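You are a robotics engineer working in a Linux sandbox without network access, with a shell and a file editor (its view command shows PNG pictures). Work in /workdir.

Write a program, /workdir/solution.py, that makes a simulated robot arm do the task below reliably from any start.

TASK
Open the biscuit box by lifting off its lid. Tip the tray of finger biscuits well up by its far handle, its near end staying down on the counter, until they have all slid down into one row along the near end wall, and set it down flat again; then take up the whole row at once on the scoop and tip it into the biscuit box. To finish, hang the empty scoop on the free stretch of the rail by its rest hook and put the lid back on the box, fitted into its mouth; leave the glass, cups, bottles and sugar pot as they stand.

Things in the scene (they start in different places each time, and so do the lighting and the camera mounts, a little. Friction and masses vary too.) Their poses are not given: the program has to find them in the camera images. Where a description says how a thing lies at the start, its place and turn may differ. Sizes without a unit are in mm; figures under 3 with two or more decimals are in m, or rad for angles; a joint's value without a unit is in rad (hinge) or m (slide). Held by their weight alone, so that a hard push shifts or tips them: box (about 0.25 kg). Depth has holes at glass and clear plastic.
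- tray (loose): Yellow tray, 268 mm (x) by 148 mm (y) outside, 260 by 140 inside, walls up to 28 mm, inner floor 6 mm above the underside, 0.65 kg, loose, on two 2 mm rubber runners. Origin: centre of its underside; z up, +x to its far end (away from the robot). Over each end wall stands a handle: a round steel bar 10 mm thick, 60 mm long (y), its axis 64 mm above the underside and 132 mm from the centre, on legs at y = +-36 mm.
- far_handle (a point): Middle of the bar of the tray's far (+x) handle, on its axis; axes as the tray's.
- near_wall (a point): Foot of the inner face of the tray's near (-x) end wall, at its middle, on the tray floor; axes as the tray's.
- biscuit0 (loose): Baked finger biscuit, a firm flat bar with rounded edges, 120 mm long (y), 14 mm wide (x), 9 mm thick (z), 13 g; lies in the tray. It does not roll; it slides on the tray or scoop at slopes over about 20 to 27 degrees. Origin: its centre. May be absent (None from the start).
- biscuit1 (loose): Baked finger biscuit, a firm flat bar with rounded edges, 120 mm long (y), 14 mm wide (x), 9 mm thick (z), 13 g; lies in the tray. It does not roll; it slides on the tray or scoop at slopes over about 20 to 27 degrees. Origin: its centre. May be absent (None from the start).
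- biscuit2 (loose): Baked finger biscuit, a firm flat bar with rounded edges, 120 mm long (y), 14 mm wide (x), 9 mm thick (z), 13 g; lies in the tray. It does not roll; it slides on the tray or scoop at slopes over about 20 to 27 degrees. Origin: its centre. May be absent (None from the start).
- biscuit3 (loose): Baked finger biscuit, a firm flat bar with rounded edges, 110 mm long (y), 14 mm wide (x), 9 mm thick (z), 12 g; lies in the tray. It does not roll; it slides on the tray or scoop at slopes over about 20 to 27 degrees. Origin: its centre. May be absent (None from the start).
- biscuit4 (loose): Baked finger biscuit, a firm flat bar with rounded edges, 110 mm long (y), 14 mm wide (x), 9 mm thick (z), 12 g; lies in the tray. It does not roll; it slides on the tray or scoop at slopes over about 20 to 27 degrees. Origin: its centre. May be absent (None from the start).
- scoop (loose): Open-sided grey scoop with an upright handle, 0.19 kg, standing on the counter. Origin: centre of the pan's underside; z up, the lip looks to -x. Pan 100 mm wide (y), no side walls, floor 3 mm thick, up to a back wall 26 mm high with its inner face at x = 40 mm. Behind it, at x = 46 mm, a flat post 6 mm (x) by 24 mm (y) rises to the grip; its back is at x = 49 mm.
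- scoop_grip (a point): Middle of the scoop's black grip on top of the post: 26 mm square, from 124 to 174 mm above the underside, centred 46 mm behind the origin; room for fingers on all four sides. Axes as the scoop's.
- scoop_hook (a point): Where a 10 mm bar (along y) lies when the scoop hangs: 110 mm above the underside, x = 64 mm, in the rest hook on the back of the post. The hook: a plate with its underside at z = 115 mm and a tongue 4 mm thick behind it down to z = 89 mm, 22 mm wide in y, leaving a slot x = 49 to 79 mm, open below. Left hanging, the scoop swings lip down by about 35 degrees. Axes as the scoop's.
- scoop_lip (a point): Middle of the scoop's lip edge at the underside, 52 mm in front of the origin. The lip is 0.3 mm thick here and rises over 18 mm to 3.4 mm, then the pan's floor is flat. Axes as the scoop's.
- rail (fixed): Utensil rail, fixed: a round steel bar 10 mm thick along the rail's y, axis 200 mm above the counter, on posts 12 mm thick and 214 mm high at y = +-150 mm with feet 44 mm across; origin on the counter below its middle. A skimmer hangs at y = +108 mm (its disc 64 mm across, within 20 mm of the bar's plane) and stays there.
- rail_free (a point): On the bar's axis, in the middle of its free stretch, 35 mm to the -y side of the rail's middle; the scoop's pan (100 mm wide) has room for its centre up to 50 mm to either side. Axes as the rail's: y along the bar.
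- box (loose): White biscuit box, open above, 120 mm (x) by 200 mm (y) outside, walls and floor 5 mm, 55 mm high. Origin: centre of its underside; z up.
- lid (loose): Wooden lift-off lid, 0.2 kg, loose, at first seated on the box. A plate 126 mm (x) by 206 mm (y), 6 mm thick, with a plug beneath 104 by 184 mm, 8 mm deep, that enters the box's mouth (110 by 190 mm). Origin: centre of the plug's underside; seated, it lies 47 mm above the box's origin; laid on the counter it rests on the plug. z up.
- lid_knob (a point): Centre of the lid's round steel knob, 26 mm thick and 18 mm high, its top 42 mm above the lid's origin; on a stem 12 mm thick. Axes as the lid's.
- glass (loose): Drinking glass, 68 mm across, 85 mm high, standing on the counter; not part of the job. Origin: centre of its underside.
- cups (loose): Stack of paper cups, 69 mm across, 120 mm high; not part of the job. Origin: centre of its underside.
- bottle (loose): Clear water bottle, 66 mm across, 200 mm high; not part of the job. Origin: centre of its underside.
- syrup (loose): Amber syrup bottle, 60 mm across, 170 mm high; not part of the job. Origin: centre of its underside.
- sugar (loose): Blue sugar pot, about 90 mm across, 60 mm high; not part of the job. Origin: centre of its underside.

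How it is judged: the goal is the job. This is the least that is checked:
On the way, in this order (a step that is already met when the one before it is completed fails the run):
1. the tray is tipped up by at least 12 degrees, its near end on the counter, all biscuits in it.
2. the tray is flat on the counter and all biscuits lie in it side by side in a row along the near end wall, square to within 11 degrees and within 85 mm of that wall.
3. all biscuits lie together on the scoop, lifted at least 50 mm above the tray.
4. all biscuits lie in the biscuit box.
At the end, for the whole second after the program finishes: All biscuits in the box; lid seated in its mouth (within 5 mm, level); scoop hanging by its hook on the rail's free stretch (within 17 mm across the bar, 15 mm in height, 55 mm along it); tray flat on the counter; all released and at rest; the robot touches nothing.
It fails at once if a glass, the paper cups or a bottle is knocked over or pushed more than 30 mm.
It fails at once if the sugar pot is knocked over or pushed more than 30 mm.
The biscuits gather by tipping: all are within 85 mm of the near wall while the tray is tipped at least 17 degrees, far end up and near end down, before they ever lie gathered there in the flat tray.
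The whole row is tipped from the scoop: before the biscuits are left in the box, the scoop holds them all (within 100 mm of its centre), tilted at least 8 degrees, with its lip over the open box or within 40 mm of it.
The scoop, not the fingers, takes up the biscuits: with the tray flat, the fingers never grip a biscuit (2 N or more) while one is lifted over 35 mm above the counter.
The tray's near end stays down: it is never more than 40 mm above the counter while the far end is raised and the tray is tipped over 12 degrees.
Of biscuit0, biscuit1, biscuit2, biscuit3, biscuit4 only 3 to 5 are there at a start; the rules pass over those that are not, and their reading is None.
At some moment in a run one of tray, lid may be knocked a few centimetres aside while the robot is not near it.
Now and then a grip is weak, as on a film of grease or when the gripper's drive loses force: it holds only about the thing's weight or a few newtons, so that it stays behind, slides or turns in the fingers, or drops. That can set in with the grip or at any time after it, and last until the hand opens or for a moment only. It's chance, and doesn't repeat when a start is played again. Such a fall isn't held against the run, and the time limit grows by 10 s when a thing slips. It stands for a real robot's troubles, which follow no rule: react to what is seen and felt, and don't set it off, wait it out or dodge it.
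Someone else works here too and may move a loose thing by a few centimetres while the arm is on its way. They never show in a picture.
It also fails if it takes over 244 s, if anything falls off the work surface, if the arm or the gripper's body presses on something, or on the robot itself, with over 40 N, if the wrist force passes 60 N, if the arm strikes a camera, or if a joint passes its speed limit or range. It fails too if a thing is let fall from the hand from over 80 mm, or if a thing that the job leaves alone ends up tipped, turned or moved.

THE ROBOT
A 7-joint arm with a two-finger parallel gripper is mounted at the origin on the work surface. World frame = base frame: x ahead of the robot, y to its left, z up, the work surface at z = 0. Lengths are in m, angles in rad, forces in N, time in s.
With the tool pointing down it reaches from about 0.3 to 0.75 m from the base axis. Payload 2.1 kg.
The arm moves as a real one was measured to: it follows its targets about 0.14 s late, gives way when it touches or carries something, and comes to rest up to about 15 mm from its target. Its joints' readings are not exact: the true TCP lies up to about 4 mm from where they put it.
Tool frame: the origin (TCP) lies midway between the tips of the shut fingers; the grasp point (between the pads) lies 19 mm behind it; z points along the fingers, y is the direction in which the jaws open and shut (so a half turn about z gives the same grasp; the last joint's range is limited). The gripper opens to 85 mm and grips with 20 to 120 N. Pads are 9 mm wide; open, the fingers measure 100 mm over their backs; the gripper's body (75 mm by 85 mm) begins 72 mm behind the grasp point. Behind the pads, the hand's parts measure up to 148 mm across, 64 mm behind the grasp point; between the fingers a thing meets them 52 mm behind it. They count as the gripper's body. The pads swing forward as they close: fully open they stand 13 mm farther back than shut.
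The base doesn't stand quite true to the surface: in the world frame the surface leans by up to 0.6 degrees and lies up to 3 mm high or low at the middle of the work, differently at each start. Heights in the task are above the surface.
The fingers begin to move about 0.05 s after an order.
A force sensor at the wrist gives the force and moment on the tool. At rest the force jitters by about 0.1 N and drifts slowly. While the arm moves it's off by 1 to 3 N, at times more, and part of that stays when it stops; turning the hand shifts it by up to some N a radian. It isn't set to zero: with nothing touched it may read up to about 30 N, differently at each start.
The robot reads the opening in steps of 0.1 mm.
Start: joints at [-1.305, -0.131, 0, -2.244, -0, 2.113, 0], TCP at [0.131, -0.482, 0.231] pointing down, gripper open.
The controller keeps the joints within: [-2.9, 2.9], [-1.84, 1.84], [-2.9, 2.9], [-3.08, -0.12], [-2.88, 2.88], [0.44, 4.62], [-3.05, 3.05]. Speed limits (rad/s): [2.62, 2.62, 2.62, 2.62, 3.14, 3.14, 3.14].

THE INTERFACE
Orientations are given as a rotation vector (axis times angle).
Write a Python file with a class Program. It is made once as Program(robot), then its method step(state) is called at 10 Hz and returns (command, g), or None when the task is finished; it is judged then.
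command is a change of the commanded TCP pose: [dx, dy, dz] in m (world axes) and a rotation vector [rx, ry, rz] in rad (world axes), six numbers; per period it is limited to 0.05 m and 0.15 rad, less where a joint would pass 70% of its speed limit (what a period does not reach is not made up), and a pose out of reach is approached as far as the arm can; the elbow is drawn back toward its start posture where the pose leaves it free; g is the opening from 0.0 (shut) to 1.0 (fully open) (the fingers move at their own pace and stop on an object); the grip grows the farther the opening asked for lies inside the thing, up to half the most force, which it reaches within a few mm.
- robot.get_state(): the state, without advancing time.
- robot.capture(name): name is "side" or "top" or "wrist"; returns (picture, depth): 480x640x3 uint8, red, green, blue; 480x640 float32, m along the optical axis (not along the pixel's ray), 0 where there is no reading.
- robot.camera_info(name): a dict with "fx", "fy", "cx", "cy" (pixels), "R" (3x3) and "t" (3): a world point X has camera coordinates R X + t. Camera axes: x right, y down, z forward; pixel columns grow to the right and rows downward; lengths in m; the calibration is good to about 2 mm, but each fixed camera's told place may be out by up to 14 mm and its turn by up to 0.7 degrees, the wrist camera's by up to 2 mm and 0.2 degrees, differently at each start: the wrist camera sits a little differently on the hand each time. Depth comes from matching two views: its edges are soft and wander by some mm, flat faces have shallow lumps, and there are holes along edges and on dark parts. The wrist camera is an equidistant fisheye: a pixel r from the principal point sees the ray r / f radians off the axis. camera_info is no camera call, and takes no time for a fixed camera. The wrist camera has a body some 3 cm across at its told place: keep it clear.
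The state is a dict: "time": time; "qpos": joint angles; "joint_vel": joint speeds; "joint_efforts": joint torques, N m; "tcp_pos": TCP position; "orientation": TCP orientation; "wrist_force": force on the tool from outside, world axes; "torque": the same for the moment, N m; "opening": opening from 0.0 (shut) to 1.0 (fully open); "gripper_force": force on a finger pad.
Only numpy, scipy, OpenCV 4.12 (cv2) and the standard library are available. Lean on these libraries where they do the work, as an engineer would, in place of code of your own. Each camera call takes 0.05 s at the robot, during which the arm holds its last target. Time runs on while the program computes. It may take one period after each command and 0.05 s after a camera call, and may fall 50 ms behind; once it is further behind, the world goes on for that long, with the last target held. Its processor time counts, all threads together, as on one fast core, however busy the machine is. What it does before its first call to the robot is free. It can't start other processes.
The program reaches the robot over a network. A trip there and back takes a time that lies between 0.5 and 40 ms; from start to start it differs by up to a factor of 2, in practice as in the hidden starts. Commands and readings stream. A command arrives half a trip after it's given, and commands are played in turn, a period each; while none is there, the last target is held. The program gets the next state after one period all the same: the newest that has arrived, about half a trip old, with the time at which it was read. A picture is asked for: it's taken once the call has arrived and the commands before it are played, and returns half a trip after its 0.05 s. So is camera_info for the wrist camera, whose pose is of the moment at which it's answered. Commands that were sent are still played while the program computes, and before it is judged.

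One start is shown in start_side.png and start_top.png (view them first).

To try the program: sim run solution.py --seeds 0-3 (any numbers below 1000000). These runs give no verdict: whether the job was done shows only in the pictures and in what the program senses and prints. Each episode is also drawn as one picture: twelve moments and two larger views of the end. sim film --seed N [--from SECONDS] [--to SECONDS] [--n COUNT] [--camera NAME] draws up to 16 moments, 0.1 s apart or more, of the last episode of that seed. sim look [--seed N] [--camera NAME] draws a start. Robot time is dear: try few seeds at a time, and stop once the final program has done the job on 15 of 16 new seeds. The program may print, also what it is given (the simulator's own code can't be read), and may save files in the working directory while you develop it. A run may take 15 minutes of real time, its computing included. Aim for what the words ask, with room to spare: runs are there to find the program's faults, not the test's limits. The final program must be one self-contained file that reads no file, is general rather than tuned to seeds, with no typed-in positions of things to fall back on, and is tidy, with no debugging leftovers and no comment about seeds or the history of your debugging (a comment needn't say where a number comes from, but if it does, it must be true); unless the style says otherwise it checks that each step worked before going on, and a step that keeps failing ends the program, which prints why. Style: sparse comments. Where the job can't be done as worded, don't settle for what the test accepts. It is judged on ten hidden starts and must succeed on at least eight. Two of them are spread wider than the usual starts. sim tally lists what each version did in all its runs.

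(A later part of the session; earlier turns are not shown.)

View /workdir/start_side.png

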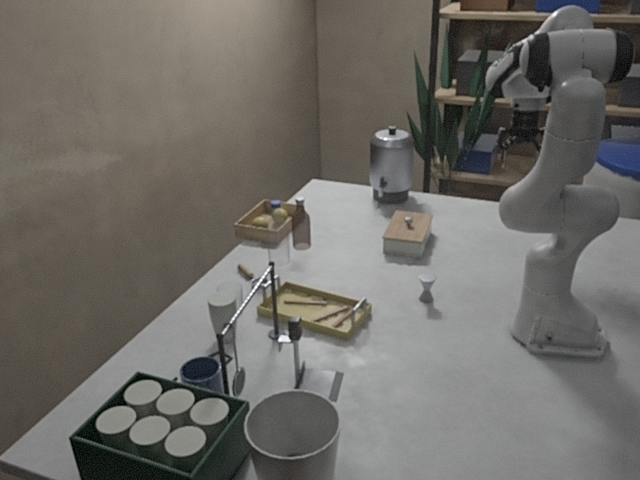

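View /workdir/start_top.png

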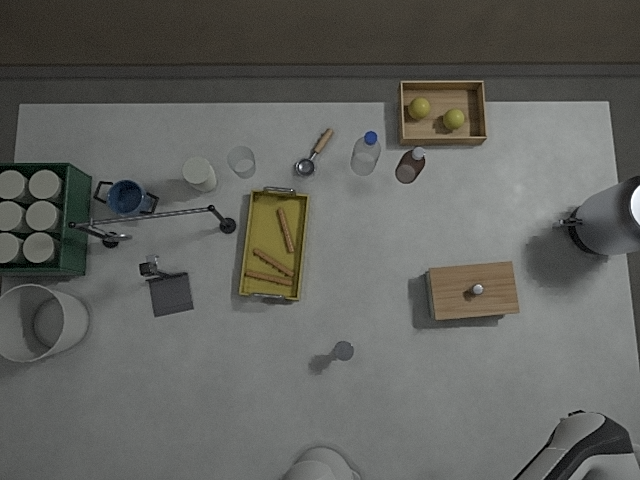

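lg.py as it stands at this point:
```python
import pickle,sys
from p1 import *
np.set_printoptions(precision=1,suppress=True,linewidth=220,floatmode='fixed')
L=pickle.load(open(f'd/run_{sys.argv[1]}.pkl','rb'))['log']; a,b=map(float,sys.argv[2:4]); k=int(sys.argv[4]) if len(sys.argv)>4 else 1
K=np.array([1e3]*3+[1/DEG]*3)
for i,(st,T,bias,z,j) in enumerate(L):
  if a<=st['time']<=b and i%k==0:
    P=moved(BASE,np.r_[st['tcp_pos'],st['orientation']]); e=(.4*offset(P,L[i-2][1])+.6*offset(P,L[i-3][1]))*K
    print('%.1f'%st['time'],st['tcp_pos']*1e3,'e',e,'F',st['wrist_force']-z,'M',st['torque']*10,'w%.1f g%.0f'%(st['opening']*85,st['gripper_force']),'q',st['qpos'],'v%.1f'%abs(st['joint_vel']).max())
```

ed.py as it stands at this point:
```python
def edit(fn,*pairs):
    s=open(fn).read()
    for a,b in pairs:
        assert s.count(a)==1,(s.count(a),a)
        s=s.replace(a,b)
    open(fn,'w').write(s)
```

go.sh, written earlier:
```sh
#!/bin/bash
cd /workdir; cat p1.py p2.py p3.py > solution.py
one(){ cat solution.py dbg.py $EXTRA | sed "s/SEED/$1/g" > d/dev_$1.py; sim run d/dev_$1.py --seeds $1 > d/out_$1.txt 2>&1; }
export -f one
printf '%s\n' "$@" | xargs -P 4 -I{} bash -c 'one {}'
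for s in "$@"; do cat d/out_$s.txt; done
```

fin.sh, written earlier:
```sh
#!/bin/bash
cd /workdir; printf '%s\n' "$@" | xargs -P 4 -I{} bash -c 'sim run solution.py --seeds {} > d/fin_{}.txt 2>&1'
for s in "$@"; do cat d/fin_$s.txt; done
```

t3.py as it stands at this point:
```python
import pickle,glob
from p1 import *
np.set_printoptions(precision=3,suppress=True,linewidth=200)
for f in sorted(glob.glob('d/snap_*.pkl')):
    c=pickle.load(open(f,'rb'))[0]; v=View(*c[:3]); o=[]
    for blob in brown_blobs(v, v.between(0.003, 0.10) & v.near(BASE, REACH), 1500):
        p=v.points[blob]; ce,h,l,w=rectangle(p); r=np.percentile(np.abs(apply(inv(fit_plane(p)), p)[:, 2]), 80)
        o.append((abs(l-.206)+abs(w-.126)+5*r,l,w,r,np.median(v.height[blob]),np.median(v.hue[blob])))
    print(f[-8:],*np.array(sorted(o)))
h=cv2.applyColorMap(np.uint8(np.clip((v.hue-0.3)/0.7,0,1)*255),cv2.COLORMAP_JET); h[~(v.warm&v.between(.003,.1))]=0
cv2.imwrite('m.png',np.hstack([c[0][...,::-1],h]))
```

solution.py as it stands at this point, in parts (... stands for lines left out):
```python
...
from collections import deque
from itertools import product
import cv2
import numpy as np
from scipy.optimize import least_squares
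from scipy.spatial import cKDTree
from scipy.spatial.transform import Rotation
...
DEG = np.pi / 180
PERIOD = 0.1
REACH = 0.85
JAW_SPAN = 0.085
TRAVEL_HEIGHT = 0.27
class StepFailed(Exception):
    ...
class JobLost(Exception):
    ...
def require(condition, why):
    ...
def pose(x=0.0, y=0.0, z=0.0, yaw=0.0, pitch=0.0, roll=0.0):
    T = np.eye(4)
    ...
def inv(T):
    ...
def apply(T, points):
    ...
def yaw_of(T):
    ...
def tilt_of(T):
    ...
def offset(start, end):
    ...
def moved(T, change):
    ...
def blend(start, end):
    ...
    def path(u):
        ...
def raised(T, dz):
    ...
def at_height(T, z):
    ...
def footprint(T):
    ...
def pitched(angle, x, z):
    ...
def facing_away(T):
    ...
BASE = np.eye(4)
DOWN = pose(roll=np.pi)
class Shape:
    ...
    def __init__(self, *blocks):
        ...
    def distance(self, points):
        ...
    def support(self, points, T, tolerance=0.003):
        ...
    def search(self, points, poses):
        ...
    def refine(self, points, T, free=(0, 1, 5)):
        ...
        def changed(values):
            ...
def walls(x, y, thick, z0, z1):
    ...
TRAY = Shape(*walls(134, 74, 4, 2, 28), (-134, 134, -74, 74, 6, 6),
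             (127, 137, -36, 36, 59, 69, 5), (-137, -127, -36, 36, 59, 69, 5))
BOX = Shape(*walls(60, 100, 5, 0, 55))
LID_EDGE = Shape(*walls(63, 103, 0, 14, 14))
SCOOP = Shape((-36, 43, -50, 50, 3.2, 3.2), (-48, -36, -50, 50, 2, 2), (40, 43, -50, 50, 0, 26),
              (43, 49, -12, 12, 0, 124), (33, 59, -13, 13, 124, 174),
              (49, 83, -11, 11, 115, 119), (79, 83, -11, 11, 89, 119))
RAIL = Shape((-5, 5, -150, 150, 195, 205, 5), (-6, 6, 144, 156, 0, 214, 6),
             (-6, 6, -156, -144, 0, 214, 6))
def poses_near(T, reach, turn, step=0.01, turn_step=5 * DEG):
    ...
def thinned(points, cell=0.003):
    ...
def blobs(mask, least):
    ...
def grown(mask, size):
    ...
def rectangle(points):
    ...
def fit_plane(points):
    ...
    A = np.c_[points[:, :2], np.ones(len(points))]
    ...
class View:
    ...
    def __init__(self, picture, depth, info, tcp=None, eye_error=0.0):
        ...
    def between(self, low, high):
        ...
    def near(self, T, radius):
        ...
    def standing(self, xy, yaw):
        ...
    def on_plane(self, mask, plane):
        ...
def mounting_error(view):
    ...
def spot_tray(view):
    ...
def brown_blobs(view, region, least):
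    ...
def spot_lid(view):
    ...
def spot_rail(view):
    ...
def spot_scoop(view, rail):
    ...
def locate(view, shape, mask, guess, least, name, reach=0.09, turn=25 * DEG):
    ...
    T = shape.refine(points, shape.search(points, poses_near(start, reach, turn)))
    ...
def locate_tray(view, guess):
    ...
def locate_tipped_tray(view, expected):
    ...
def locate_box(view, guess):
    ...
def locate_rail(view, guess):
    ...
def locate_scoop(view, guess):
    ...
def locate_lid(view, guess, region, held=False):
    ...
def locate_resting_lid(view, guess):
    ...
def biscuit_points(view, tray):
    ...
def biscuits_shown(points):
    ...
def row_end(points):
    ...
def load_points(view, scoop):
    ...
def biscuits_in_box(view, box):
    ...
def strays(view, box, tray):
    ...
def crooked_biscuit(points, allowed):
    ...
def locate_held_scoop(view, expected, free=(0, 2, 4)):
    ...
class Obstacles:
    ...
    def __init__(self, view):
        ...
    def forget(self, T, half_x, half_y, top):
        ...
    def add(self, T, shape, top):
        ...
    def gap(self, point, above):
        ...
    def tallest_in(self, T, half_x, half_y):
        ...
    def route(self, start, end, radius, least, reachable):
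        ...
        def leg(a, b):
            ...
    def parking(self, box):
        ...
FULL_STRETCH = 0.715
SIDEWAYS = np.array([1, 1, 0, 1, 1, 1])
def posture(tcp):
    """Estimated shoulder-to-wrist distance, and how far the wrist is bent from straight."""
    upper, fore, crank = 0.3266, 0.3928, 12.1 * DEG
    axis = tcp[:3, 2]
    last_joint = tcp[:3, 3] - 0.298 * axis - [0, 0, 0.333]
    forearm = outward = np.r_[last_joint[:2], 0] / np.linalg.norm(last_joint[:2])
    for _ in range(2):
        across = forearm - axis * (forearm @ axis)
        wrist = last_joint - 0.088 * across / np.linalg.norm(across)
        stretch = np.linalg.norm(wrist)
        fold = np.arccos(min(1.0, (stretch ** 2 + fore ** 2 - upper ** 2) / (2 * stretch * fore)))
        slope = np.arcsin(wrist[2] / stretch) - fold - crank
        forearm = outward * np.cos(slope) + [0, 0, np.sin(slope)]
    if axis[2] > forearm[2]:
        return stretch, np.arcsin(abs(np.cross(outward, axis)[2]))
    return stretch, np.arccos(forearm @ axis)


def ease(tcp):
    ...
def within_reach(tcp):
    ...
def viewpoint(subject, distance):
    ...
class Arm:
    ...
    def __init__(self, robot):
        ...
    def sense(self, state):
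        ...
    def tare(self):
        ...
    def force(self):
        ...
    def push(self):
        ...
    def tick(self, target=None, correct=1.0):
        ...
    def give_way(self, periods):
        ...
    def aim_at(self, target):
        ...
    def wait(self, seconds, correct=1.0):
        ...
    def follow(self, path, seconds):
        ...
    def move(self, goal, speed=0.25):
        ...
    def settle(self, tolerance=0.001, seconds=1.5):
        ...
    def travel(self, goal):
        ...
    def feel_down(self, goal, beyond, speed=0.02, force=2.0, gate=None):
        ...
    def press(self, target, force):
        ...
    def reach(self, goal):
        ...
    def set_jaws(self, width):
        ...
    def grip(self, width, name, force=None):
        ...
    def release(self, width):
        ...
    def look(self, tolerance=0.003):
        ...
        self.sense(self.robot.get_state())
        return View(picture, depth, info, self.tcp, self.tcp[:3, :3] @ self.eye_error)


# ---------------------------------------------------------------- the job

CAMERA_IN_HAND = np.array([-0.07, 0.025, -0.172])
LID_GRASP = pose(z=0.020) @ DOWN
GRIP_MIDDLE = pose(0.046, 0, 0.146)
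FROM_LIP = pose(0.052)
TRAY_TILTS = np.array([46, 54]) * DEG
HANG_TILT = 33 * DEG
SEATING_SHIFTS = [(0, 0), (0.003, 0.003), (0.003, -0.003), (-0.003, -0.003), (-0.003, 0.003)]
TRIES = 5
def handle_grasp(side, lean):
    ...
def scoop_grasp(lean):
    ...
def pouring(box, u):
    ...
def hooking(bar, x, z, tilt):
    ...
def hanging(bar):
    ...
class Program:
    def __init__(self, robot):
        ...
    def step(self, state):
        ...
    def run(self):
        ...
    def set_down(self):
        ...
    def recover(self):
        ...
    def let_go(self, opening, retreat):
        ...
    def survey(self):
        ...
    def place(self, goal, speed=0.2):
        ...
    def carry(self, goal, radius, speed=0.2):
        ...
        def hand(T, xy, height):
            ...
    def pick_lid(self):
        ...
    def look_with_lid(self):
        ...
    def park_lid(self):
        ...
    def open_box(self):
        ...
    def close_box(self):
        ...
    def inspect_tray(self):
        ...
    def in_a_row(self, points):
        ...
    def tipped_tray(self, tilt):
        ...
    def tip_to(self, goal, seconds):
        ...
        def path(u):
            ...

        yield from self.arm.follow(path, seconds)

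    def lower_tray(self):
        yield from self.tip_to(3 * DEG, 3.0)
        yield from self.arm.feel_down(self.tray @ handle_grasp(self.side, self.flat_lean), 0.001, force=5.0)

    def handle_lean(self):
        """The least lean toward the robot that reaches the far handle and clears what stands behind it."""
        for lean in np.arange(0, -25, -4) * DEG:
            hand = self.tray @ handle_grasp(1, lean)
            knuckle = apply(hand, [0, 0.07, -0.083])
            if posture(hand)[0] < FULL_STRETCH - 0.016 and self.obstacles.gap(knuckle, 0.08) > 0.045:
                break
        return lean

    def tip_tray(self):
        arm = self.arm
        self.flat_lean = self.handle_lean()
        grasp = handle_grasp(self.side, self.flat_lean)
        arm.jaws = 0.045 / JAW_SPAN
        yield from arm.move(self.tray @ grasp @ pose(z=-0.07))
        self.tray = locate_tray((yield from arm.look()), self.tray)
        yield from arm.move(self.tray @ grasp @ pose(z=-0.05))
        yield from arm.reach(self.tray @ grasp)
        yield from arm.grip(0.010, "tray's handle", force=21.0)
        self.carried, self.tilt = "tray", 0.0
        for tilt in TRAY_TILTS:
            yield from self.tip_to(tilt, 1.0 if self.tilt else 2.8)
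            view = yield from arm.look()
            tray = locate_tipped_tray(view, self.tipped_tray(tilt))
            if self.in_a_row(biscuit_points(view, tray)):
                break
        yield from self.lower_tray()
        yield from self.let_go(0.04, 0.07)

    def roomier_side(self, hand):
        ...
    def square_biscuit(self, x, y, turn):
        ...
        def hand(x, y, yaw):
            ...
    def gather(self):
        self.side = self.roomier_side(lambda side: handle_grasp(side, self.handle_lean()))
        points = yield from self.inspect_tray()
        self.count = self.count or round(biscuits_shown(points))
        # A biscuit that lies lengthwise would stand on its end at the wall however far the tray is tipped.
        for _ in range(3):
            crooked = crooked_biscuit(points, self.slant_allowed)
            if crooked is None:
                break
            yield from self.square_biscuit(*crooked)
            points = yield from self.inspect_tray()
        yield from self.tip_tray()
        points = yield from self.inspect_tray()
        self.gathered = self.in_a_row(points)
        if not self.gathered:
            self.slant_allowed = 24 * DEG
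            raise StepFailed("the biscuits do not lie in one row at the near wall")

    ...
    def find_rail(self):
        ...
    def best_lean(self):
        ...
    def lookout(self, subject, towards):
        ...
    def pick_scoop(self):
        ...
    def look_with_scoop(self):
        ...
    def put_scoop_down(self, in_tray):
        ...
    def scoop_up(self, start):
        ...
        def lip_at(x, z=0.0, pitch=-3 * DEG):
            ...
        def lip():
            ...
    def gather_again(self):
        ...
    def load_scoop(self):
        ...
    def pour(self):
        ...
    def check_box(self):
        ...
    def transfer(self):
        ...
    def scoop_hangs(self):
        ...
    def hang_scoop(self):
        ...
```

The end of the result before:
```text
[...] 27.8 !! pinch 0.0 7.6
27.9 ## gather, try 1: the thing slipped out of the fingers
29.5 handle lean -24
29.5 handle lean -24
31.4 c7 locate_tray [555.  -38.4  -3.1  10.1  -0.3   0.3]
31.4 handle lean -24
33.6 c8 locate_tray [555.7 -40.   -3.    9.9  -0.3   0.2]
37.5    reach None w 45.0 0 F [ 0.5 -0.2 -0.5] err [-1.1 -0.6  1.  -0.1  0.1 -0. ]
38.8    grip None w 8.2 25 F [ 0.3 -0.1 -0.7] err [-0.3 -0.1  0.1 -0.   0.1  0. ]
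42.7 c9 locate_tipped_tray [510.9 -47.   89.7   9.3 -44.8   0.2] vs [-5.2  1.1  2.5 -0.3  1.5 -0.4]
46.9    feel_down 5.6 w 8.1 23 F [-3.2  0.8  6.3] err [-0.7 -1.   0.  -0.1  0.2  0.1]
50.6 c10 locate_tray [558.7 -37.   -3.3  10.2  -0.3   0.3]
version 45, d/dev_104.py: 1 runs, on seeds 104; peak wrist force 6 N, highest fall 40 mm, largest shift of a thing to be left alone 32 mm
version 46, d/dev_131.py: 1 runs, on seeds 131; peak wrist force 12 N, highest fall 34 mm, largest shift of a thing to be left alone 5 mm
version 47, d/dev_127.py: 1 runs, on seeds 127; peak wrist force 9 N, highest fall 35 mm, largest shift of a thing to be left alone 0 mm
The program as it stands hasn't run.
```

```bash
cd /workdir && python3 lg.py 127 26.3 28.2 1 | sed 's/ q .*//' ; echo; python3 lg.py 127 38.3 40 1 | sed 's/ q .*//'; sim film --seed 104 --from 34.5 --to 62 --n 16 --camera wrist; sim film --seed 131 --from 51.5 --to 52.7 --n 2 --camera top
```

```text
26.4 [693.5 -16.6  44.5] e [ 0.1  0.6 -1.6  0.2  0.2  0.1] F [0.4 0.0 0.0] M [ 1.4  4.0 -1.3] w9.5 g4
26.5 [693.5 -16.6  44.5] e [ 0.1  0.6 -1.6  0.3  0.2  0.1] F [0.1 0.1 0.2] M [ 1.7  4.4 -1.2] w9.3 g6
26.6 [693.5 -16.6  44.5] e [ 0.1  0.6 -1.6  0.3  0.2  0.1] F [-0.2  0.0  0.4] M [ 1.8  4.9 -1.1] w8.9 g9
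26.7 [693.5 -16.6  44.5] e [ 0.1  0.6 -1.6  0.3  0.2  0.1] F [-0.4  0.0  0.5] M [ 1.7  5.4 -1.1] w8.7 g12
26.8 [693.5 -16.6  44.5] e [ 0.1  0.6 -1.6  0.3  0.2  0.1] F [-0.3  0.1  0.4] M [ 1.8  5.2 -1.2] w8.5 g16
26.9 [693.5 -16.6  44.5] e [ 0.1  0.6 -1.6  0.3  0.2  0.1] F [-0.3  0.1  0.5] M [ 1.8  5.2 -1.0] w8.3 g20
27.0 [693.5 -16.6  44.5] e [ 0.2  0.6 -1.6  0.3  0.2  0.1] F [-0.3  0.0  0.5] M [ 1.8  5.2 -1.1] w8.1 g24
27.1 [693.5 -16.6  44.5] e [ 0.1  0.6 -1.6  0.3  0.2  0.1] F [-0.1 -0.0  0.0] M [ 1.7  5.2 -1.2] w8.1 g24
27.2 [693.5 -16.6  44.5] e [ 0.1  0.6 -1.4  0.3  0.2  0.1] F [-0.1 -0.1 -0.2] M [ 0.8  5.0 -1.6] w8.1 g24
27.3 [693.2 -16.5  44.7] e [-0.1  0.4 -0.4  0.2  0.4  0.1] F [ 2.6 -0.3 -0.9] M [ 0.4 -1.5 -2.3] w8.1 g24
27.4 [692.3 -15.7  46.1] e [ 0.0 -0.6  0.5  0.0  0.6  0.0] F [ 2.8  0.1 -1.0] M [ 1.3 -2.8 -1.9] w8.2 g21
27.5 [690.5 -15.0  49.3] e [ 0.6 -1.5  0.8 -0.2  0.5 -0.1] F [ 3.0  0.3 -1.0] M [ 2.4 -2.6 -1.5] w8.4 g16
27.6 [688.2 -15.6  54.3] e [ 1.0 -1.3  0.4 -0.5  0.3 -0.2] F [ 2.8  0.7 -0.7] M [ 2.6 -2.9 -1.2] w8.4 g15
27.7 [685.7 -16.7  60.9] e [ 1.2 -0.5 -0.5 -0.6  0.1 -0.2] F [ 3.5 -0.1 -0.8] M [ 2.6 -4.1 -1.5] w8.4 g13
27.8 [681.5 -17.8  68.8] e [ 2.4  0.0 -1.8 -0.6 -0.2 -0.2] F [-0.5  0.3  0.6] M [ 1.1  3.8 -1.3] w7.6 g0
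27.9 [674.2 -18.9  76.0] e [ 6.1  0.4 -1.6 -0.6 -0.7 -0.2] F [-0.7  0.7  0.1] M [ 1.1  3.7 -1.4] w7.6 g0
28.0 [669.3 -19.6  84.3] e [ 6.8  0.4 -1.5 -0.6 -0.5 -0.2] F [ 0.4 -0.7  0.7] M [ 1.1  3.4 -1.4] w13.5 g0
28.1 [668.7 -19.7  90.6] e [ 4.4 -0.0 -2.6 -0.7  0.4 -0.1] F [ 0.1 -0.1  0.4] M [ 1.3  2.6 -1.3] w22.5 g0
28.2 [668.5 -19.8  91.9] e [ 4.7  0.0 -3.9 -0.7  0.3 -0.1] F [-0.3  0.1  0.3] M [ 1.3  2.8 -1.3] w22.6 g0

38.3 [694.3 -15.9  42.4] e [-0.4 -0.1  0.1 -0.0  0.1  0.0] F [ 0.3 -0.1 -0.8] M [ 1.0  5.6 -1.5] w9.3 g7
38.4 [694.3 -15.9  42.4] e [-0.4 -0.1  0.1 -0.0  0.1  0.0] F [ 0.4 -0.0 -0.9] M [ 0.9  5.3 -1.5] w9.1 g10
38.5 [694.3 -15.9  42.5] e [-0.4 -0.1  0.1 -0.0  0.1  0.0] F [ 0.4 -0.1 -1.0] M [ 0.9  5.3 -1.6] w8.7 g13
38.6 [694.3 -15.9  42.5] e [-0.4 -0.1  0.1 -0.0  0.1  0.0] F [ 0.4 -0.0 -0.8] M [ 0.9  5.3 -1.5] w8.5 g17
38.7 [694.3 -15.9  42.5] e [-0.3 -0.1  0.1 -0.0  0.1  0.0] F [ 0.4 -0.0 -0.8] M [ 1.0  5.3 -1.5] w8.3 g20
38.8 [694.3 -15.9  42.5] e [-0.3 -0.1  0.1 -0.0  0.1  0.0] F [ 0.3 -0.1 -0.7] M [ 1.0  5.5 -1.5] w8.2 g25
38.9 [694.3 -15.9  42.5] e [-0.3 -0.1  0.1 -0.0  0.1  0.0] F [ 0.3 -0.2 -1.1] M [ 0.3  5.7 -1.7] w8.1 g25
39.0 [694.3 -15.9  42.5] e [-0.5 -0.1  0.3 -0.0  0.1  0.0] F [ 0.1 -0.6 -1.6] M [-0.5  6.9 -2.0] w8.1 g25
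39.1 [694.0 -15.8  42.5] e [-0.5 -0.3  1.4 -0.0  0.3  0.0] F [ 2.4 -0.4 -3.0] M [-0.3  2.1 -2.2] w8.1 g24
39.2 [691.4 -15.2  42.5] e [ 1.2 -1.0  3.7 -0.2  0.2 -0.0] F [ 2.2  0.4 -4.3] M [ 1.2  2.7 -1.3] w8.1 g24
39.3 [687.3 -15.2  43.7] e [ 4.1 -1.3  6.0 -0.4 -0.1 -0.2] F [ 2.1  0.5 -4.5] M [ 1.4  3.2 -1.1] w8.1 g24
39.4 [683.7 -16.2  47.7] e [ 5.8 -0.6  6.7 -0.5 -0.4 -0.2] F [ 2.1  0.0 -4.1] M [ 1.2  2.7 -1.4] w8.1 g24
39.5 [681.0 -17.3  54.2] e [ 6.3  0.0  5.9 -0.5 -0.5 -0.2] F [ 1.8 -0.4 -4.2] M [ 1.0  3.4 -1.5] w8.1 g24
39.6 [677.7 -17.6  62.1] e [ 6.5 -0.2  4.6 -0.5 -0.7 -0.2] F [ 1.2 -0.2 -4.4] M [ 0.8  3.1 -1.4] w8.1 g24
39.7 [673.9 -18.0  70.8] e [ 6.8 -0.4  3.4 -0.5 -0.8 -0.2] F [ 1.8  0.1 -5.1] M [ 0.9  1.8 -1.4] w8.1 g24
39.8 [669.4 -18.6  80.1] e [ 6.9 -0.6  2.3 -0.5 -0.8 -0.2] F [ 1.4  0.4 -4.8] M [ 1.1  1.0 -1.3] w8.1 g24
39.9 [664.4 -19.3  90.0] e [ 7.0 -0.8  1.5 -0.5 -0.8 -0.2] F [ 1.8 -0.1 -5.2] M [ 1.1  0.2 -1.4] w8.1 g24
picture: /workdir/pics/part_44_104.png
picture: /workdir/pics/part_45_131.png
```

View /workdir/pics/part_44_104.png

View /workdir/pics/part_45_131.png

```bash
cd /workdir && sim film --seed 104 --from 35.5 --to 37 --n 2 --camera top; sim film --seed 104 --from 37 --to 140 --n 2 --camera top; python3 - <<'E'
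import cv2,glob,os,numpy as np
f=sorted(glob.glob('pics/part_*_104.png'),key=os.path.getmtime)[-2:]
im=[cv2.imread(x) for x in f]
cv2.imwrite('m.png',np.hstack([cv2.resize(np.clip(i[60:260,o+250:o+450]*1.4,0,255).astype('u1'),None,fx=2.2,fy=2.2) for i in im for o in (0,600)]))
E
```

View /workdir/m.png

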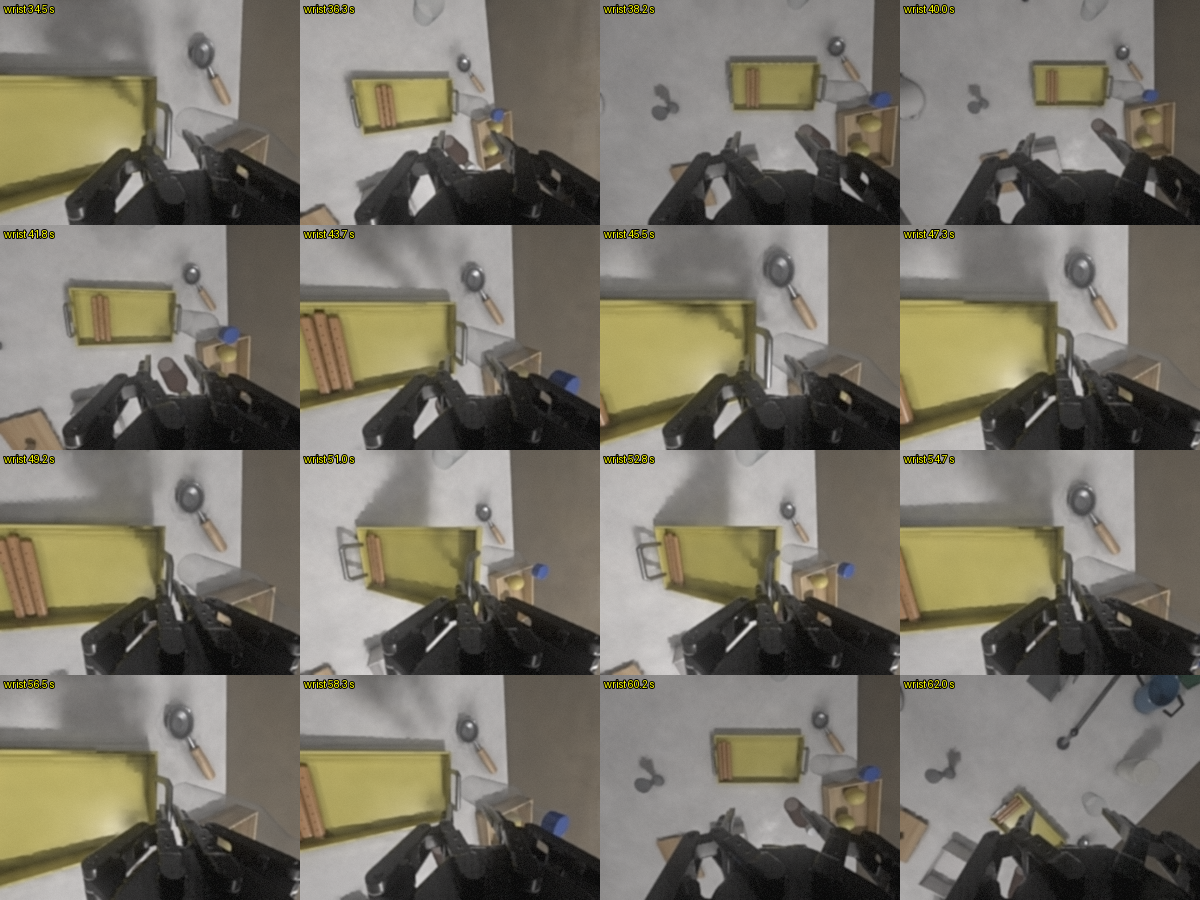

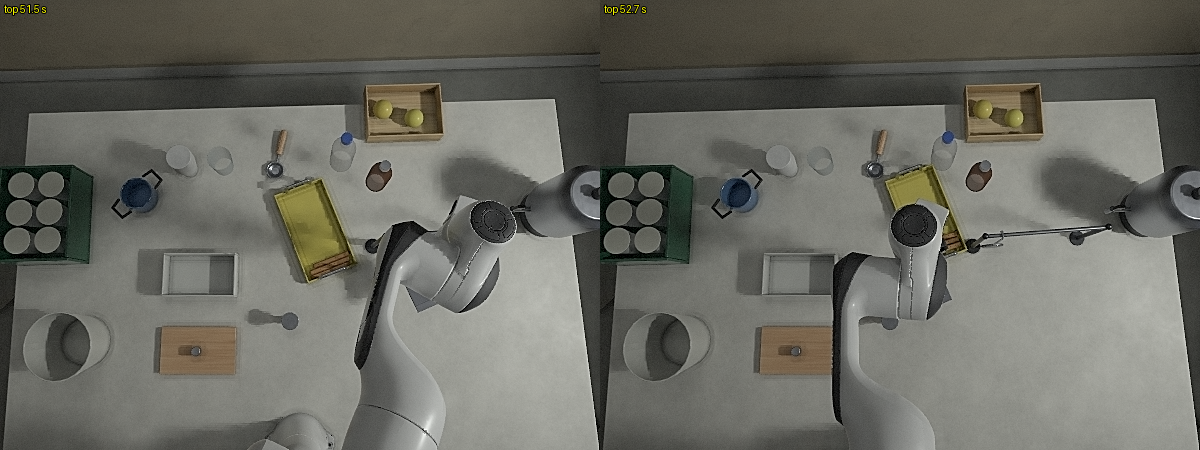

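```text
picture: /workdir/pics/part_46_104.png
picture: /workdir/pics/part_47_104.png
```

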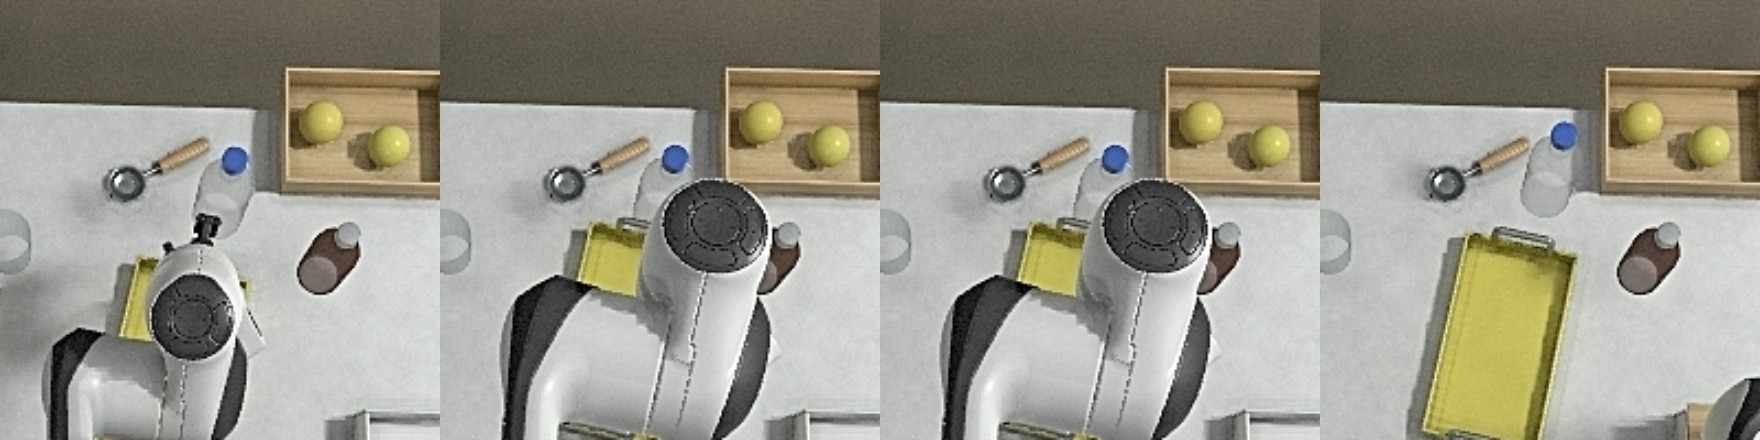

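```bash
cd /workdir && python3 - <<'E'
from ed import edit
edit('p3.py',
('''    def handle_lean(self):
        """The least lean toward the robot that reaches the far handle and clears what stands behind it."""
        for lean in np.arange(0, -25, -4) * DEG:
            hand = self.tray @ handle_grasp(1, lean)
            knuckle = apply(hand, [0, 0.07, -0.083])
            if posture(hand)[0] < FULL_STRETCH - 0.016 and self.obstacles.gap(knuckle, 0.08) > 0.045:
                break
        return lean
''','''    def room_behind(self, lean):
        """The gap between the hand on the far handle and the nearest tall thing."""
        return self.obstacles.gap(apply(self.tray @ handle_grasp(1, lean), KNUCKLE_IN_HAND), 0.09)

    def handle_lean(self):
        """The least lean toward the robot that reaches the far handle and clears what stands behind it."""
        for lean in np.arange(0, -17, -4) * DEG:
            stretch, _ = posture(self.tray @ handle_grasp(1, lean))
            if stretch < FULL_STRETCH - 0.016 and self.room_behind(lean) > 0.04:
                break
        return lean

    def draw_tray_in(self):
        """Slide the tray toward the robot by its near handle, to make room for the hand at the far one."""
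        arm, to_near_handle = self.arm, pose(-0.264)
        side = self.roomier_side(lambda side: to_near_handle @ handle_grasp(side, 0))
        grasp = to_near_handle @ handle_grasp(side, 0)
        arm.jaws = 0.04 / JAW_SPAN
        yield from arm.move(raised(self.tray @ grasp, 0.22))
        yield from arm.move(raised(self.tray @ grasp, 0.05))
        yield from arm.reach(self.tray @ grasp)
        yield from arm.grip(0.010, "tray's near handle", force=21.0)
        self.tray = self.tray @ pose(-min(0.05, self.room_ahead - 0.045))
        yield from arm.move(self.tray @ grasp, 0.04)
        yield from self.let_go(0.03, 0.22)
'''),
('LID_GRASP = ','KNUCKLE_IN_HAND = np.array([0, 0.07, -0.083])\nLID_GRASP = '),
('''        # A biscuit that lies lengthwise''','''        if self.room_behind(self.handle_lean()) < 0.02 and self.room_ahead > 0.06:
            yield from self.draw_tray_in()
            points = yield from self.inspect_tray()
        # A biscuit that lies lengthwise'''))
open('x6.py','w').write('''
_rb=_Prog.room_behind; _hl=_Prog.handle_lean; _n6=[0]
def _h2(s):
    r=_hl(s); _say('handle lean',round(r/DEG),round(1e3*_rb(s,r)),round(1e3*getattr(s,'room_ahead',0))); return r
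_Prog.handle_lean=_h2
if SEED==134: _Prog.room_behind=lambda s,l: 0.0
''')
E
cat p1.py p2.py p3.py > solution.py; python3 - <<'E'
import pickle,glob
from solution import *
o=[]
for f in sorted(glob.glob('d/snap_*.pkl')):
    c=pickle.load(open(f,'rb'))[0]; v=View(*c[:3]); p=Program.__new__(Program); p.tray=spot_tray(v); p.obstacles=Obstacles(v)
    l=p.handle_lean(); o.append((round(l/DEG),round(1e3*p.room_behind(l))))
print(o)
E
EXTRA=x6.py ./go.sh 104 134 | grep -v "drawn\|1 run\|printed:"; for s in 104 134; do echo == $s; sed -n '/> gather/,/> find_rail/p' d/run_$s.txt | grep -E "lean|tipped|feel|grip|reach|!!|##|locate_tray|draw" | cut -c1-130; done; sim tally | tail -3
```

```text
[(0, 108), (0, 63), (-16, 23), (0, 113), (0, 41), (0, 73), (0, 113), (-12, 40), (0, 57), (0, 50), (0, 113), (0, 96), (0, 74), (0, 56), (0, 74), (-16, 43), (-16, 42), (-8, 42), (0, 94), (0, 116), (0, 50), (0, 56), (-8, 41), (0, 89), (-4, 40), (0, 42), (0, 139), (0, 128), (-16, 6), (-4, 42), (0, 61), (-16, 4), (0, 100), (-4, 43), (0, 42), (0, 59), (0, 44)]
seed 104: ran (139.47 s, 4.47 s of it while the program computed)
  peaks (forces smoothed over 0.04 s; joint_speed as a share of its limit): {'wrist_N': 5.98, 'joint_speed': 0.55}; upsets: ['tray knocked at 30.7 s']
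    138.0 The biscuits are in the closed box and the scoop hangs on the rail.
seed 134: ran (137.92 s, 4.62 s of it while the program computed)
  peaks (forces smoothed over 0.04 s; joint_speed as a share of its limit): {'wrist_N': 7.17, 'joint_speed': 0.54}; upsets: ['tray knocked at 8.2 s']
    136.4 The biscuits are in the closed box and the scoop hangs on the rail.
== 104
15.0 handle lean -16 7 0
15.0 handle lean -16 7 0
18.9 c5 locate_tray [582.3 -72.5  -0.4 -11.7   0.4   0.6]
18.9 handle lean -16 2 133
18.9 > draw_tray_in []
27.0    reach None w 40.0 0 F [ 0.  -0.3  0.2] err [ 0.9 -0.4 -0.8 -0.   0.  -0. ]
28.2    grip None w 8.1 23 F [ 0.  -0.4  0.7] err [ 0.2 -0.3 -1.2  0.   0.2 -0. ]
36.4 c6 locate_tray [582.1 -78.4  -0.5 -11.4   0.3   0.6]
36.4 handle lean -16 5 136
38.6 c7 locate_tray [581.4 -80.   -0.4 -11.5   0.3   0.5]
41.5    reach None w 45.0 0 F [-0.4 -0.4 -0.2] err [-1.1  0.1  1.9 -0.  -0.1 -0. ]
42.9    grip None w 8.2 25 F [-0.6 -0.2  1.8] err [-0.9  0.2  2.2 -0.  -0.1 -0. ]
46.7 c8 locate_tipped_tray [537.7 -72.5  93.5 -12.2 -45.    0.9] vs [-4.7 -0.5  2.9 -0.1  0.7  0.1]
51.1    feel_down 2.0 w 8.1 24 F [-3.8  0.4  7. ] err [ 0.8 -0.8  0.  -0.  -0.  -0.1]
54.8 c9 locate_tray [581.8 -77.2  -0.  -11.4   0.3   0.6]
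== 134
19.4 handle lean -16 66 0
19.4 handle lean -16 66 0
23.4 c5 locate_tray [608.8  11.   -3.1 -30.3   0.7   0.3]
23.4 handle lean -16 29 1000
23.4 > draw_tray_in []
28.0    reach None w 40.0 0 F [ 0.3 -0.7  0.7] err [-0.7 -0.4  1.5  0.  -0.1 -0. ]
29.2    grip None w 8.2 25 F [ 0.9 -1.9  1.7] err [-0.4 -0.2  1.8  0.  -0.1  0. ]
34.3 c6 locate_tray [561.4  39.1  -2.4 -29.7   0.7   0.4]
34.3 handle lean -16 78 1000
36.5 c7 locate_tray [561.6  37.6  -2.1 -29.8   0.6   0.3]
39.6    reach None w 45.0 0 F [ 0.1  0.4 -0.2] err [-1.4 -0.1  1.4 -0.1  0.   0.4]
40.8    grip None w 8.4 21 F [-1.2 -0.1  2.4] err [-0.9  0.4  1.9 -0.1 -0.   0.4]
44.1 c8 locate_tipped_tray [526.5  56.1  92.7 -30.4 -45.2   0.5] vs [-1.2 -1.   0.5 -0.2  0.2 -0.1]
48.2    feel_down 3.5 w 8.3 20 F [-4.9 -0.2  5.4] err [0.5 0.8 0.  0.1 0.1 0. ]
51.4 c9 locate_tray [560.6  38.4  -2.6 -30.    0.7   0.4]
version 48, d/dev_104.py: 1 runs, on seeds 104; peak wrist force 6 N, highest fall 41 mm, largest shift of a thing to be left alone 0 mm
version 49, d/dev_134.py: 1 runs, on seeds 134; peak wrist force 7 N, highest fall 38 mm, largest shift of a thing to be left alone 138 mm
The program as it stands hasn't run.
```

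```bash
cd /workdir && python3 - <<'E'
from ed import edit
edit('p3.py',
('''        if self.room_behind(self.handle_lean()) < 0.02 and self.room_ahead > 0.06:
            yield from self.draw_tray_in()
''','''        for _ in range(2):
            if self.room_behind(self.handle_lean()) > 0.02 or self.room_ahead < 0.06:
                break
            yield from self.draw_tray_in()
'''),
('''        self.tray = locate_tray((yield from arm.look()), self.tray)
        yield from arm.move(self.tray @ grasp @ pose(z=-0.05))''','''        before, self.tray = self.tray, locate_tray((yield from arm.look()), self.tray)
        require(np.linalg.norm(offset(before, self.tray)[:2]) < 0.015, "the tray has been moved")
        yield from arm.move(self.tray @ grasp @ pose(z=-0.05))'''))
E
cat p1.py p2.py p3.py > solution.py; awk 'length>115{print FNR": "length}' solution.py; python3 dry.py 1.0 | tail -n +9
for b in "140 141 142 143" "144 145 146 147"; do ./fin.sh $b | grep -v "drawn\|1 run\|printed:" | sed 's/(forces smoothed.*limit)//'; sim tally | tail -1; done
```

```text
0 of 200
seed 140: ran (132.27 s, 4.87 s of it while the program computed)
  peaks : {'wrist_N': 7.67, 'joint_speed': 0.56}; upsets: ['lid knocked at 22.1 s']
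    transfer, try 1: the scoop has shifted in the fingers
    The biscuits are in the closed box and the scoop hangs on the rail.
seed 141: ran (120.43 s, 3.98 s of it while the program computed)
  peaks : {'wrist_N': 7.55, 'joint_speed': 0.54}; upsets: ['lid knocked at 51.9 s']
    The biscuits are in the closed box and the scoop hangs on the rail.
seed 142: ran (177.71 s, 6.49 s of it while the program computed)
  peaks : {'wrist_N': 6.36, 'joint_speed': 0.63}; upsets: ['tray knocked at 51.1 s']
    The row has come apart; tipping the tray again.
    The biscuits are in the closed box and the scoop hangs on the rail.
seed 143: ran (135.67 s, 4.67 s of it while the program computed)
  peaks : {'wrist_N': 5.14, 'joint_speed': 0.6}; upsets: ['tray knocked at 31.6 s']
    The biscuits are in the closed box and the scoop hangs on the rail.
version 50, solution.py as it stands: 4 runs, on seeds 140-143; peak wrist force 8 N, highest fall 46 mm, largest shift of a thing to be left alone 0 mm
seed 144: ran (146.8 s, 4.84 s of it while the program computed)
  peaks : {'wrist_N': 6.12, 'joint_speed': 0.52}
    transfer, try 1: the scoop has shifted in the fingers
    The biscuits are in the closed box and the scoop hangs on the rail.
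seed 145: ran (126.92 s, 4.38 s of it while the program computed)
  peaks : {'wrist_N': 10.92, 'joint_speed': 0.46}; upsets: ['lid knocked at 22.3 s']
    close_box, try 1: the grip has gone weak
    On the way down, the thing slipped out of the fingers.
    The biscuits are in the closed box and the scoop hangs on the rail.
seed 146: ran (129.98 s, 4.58 s of it while the program computed)
  peaks : {'wrist_N': 8.19, 'joint_speed': 0.58}
    The biscuits are in the closed box and the scoop hangs on the rail.
seed 147: ran (125.42 s, 4.52 s of it while the program computed)
  peaks : {'wrist_N': 12.88, 'joint_speed': 0.48}; upsets: ['tray knocked at 50.1 s']
    The biscuits are in the closed box and the scoop hangs on the rail.
version 50, solution.py as it stands: 8 runs, on seeds 140-147; peak wrist force 13 N, highest fall 46 mm, largest shift of a thing to be left alone 0 mm
```

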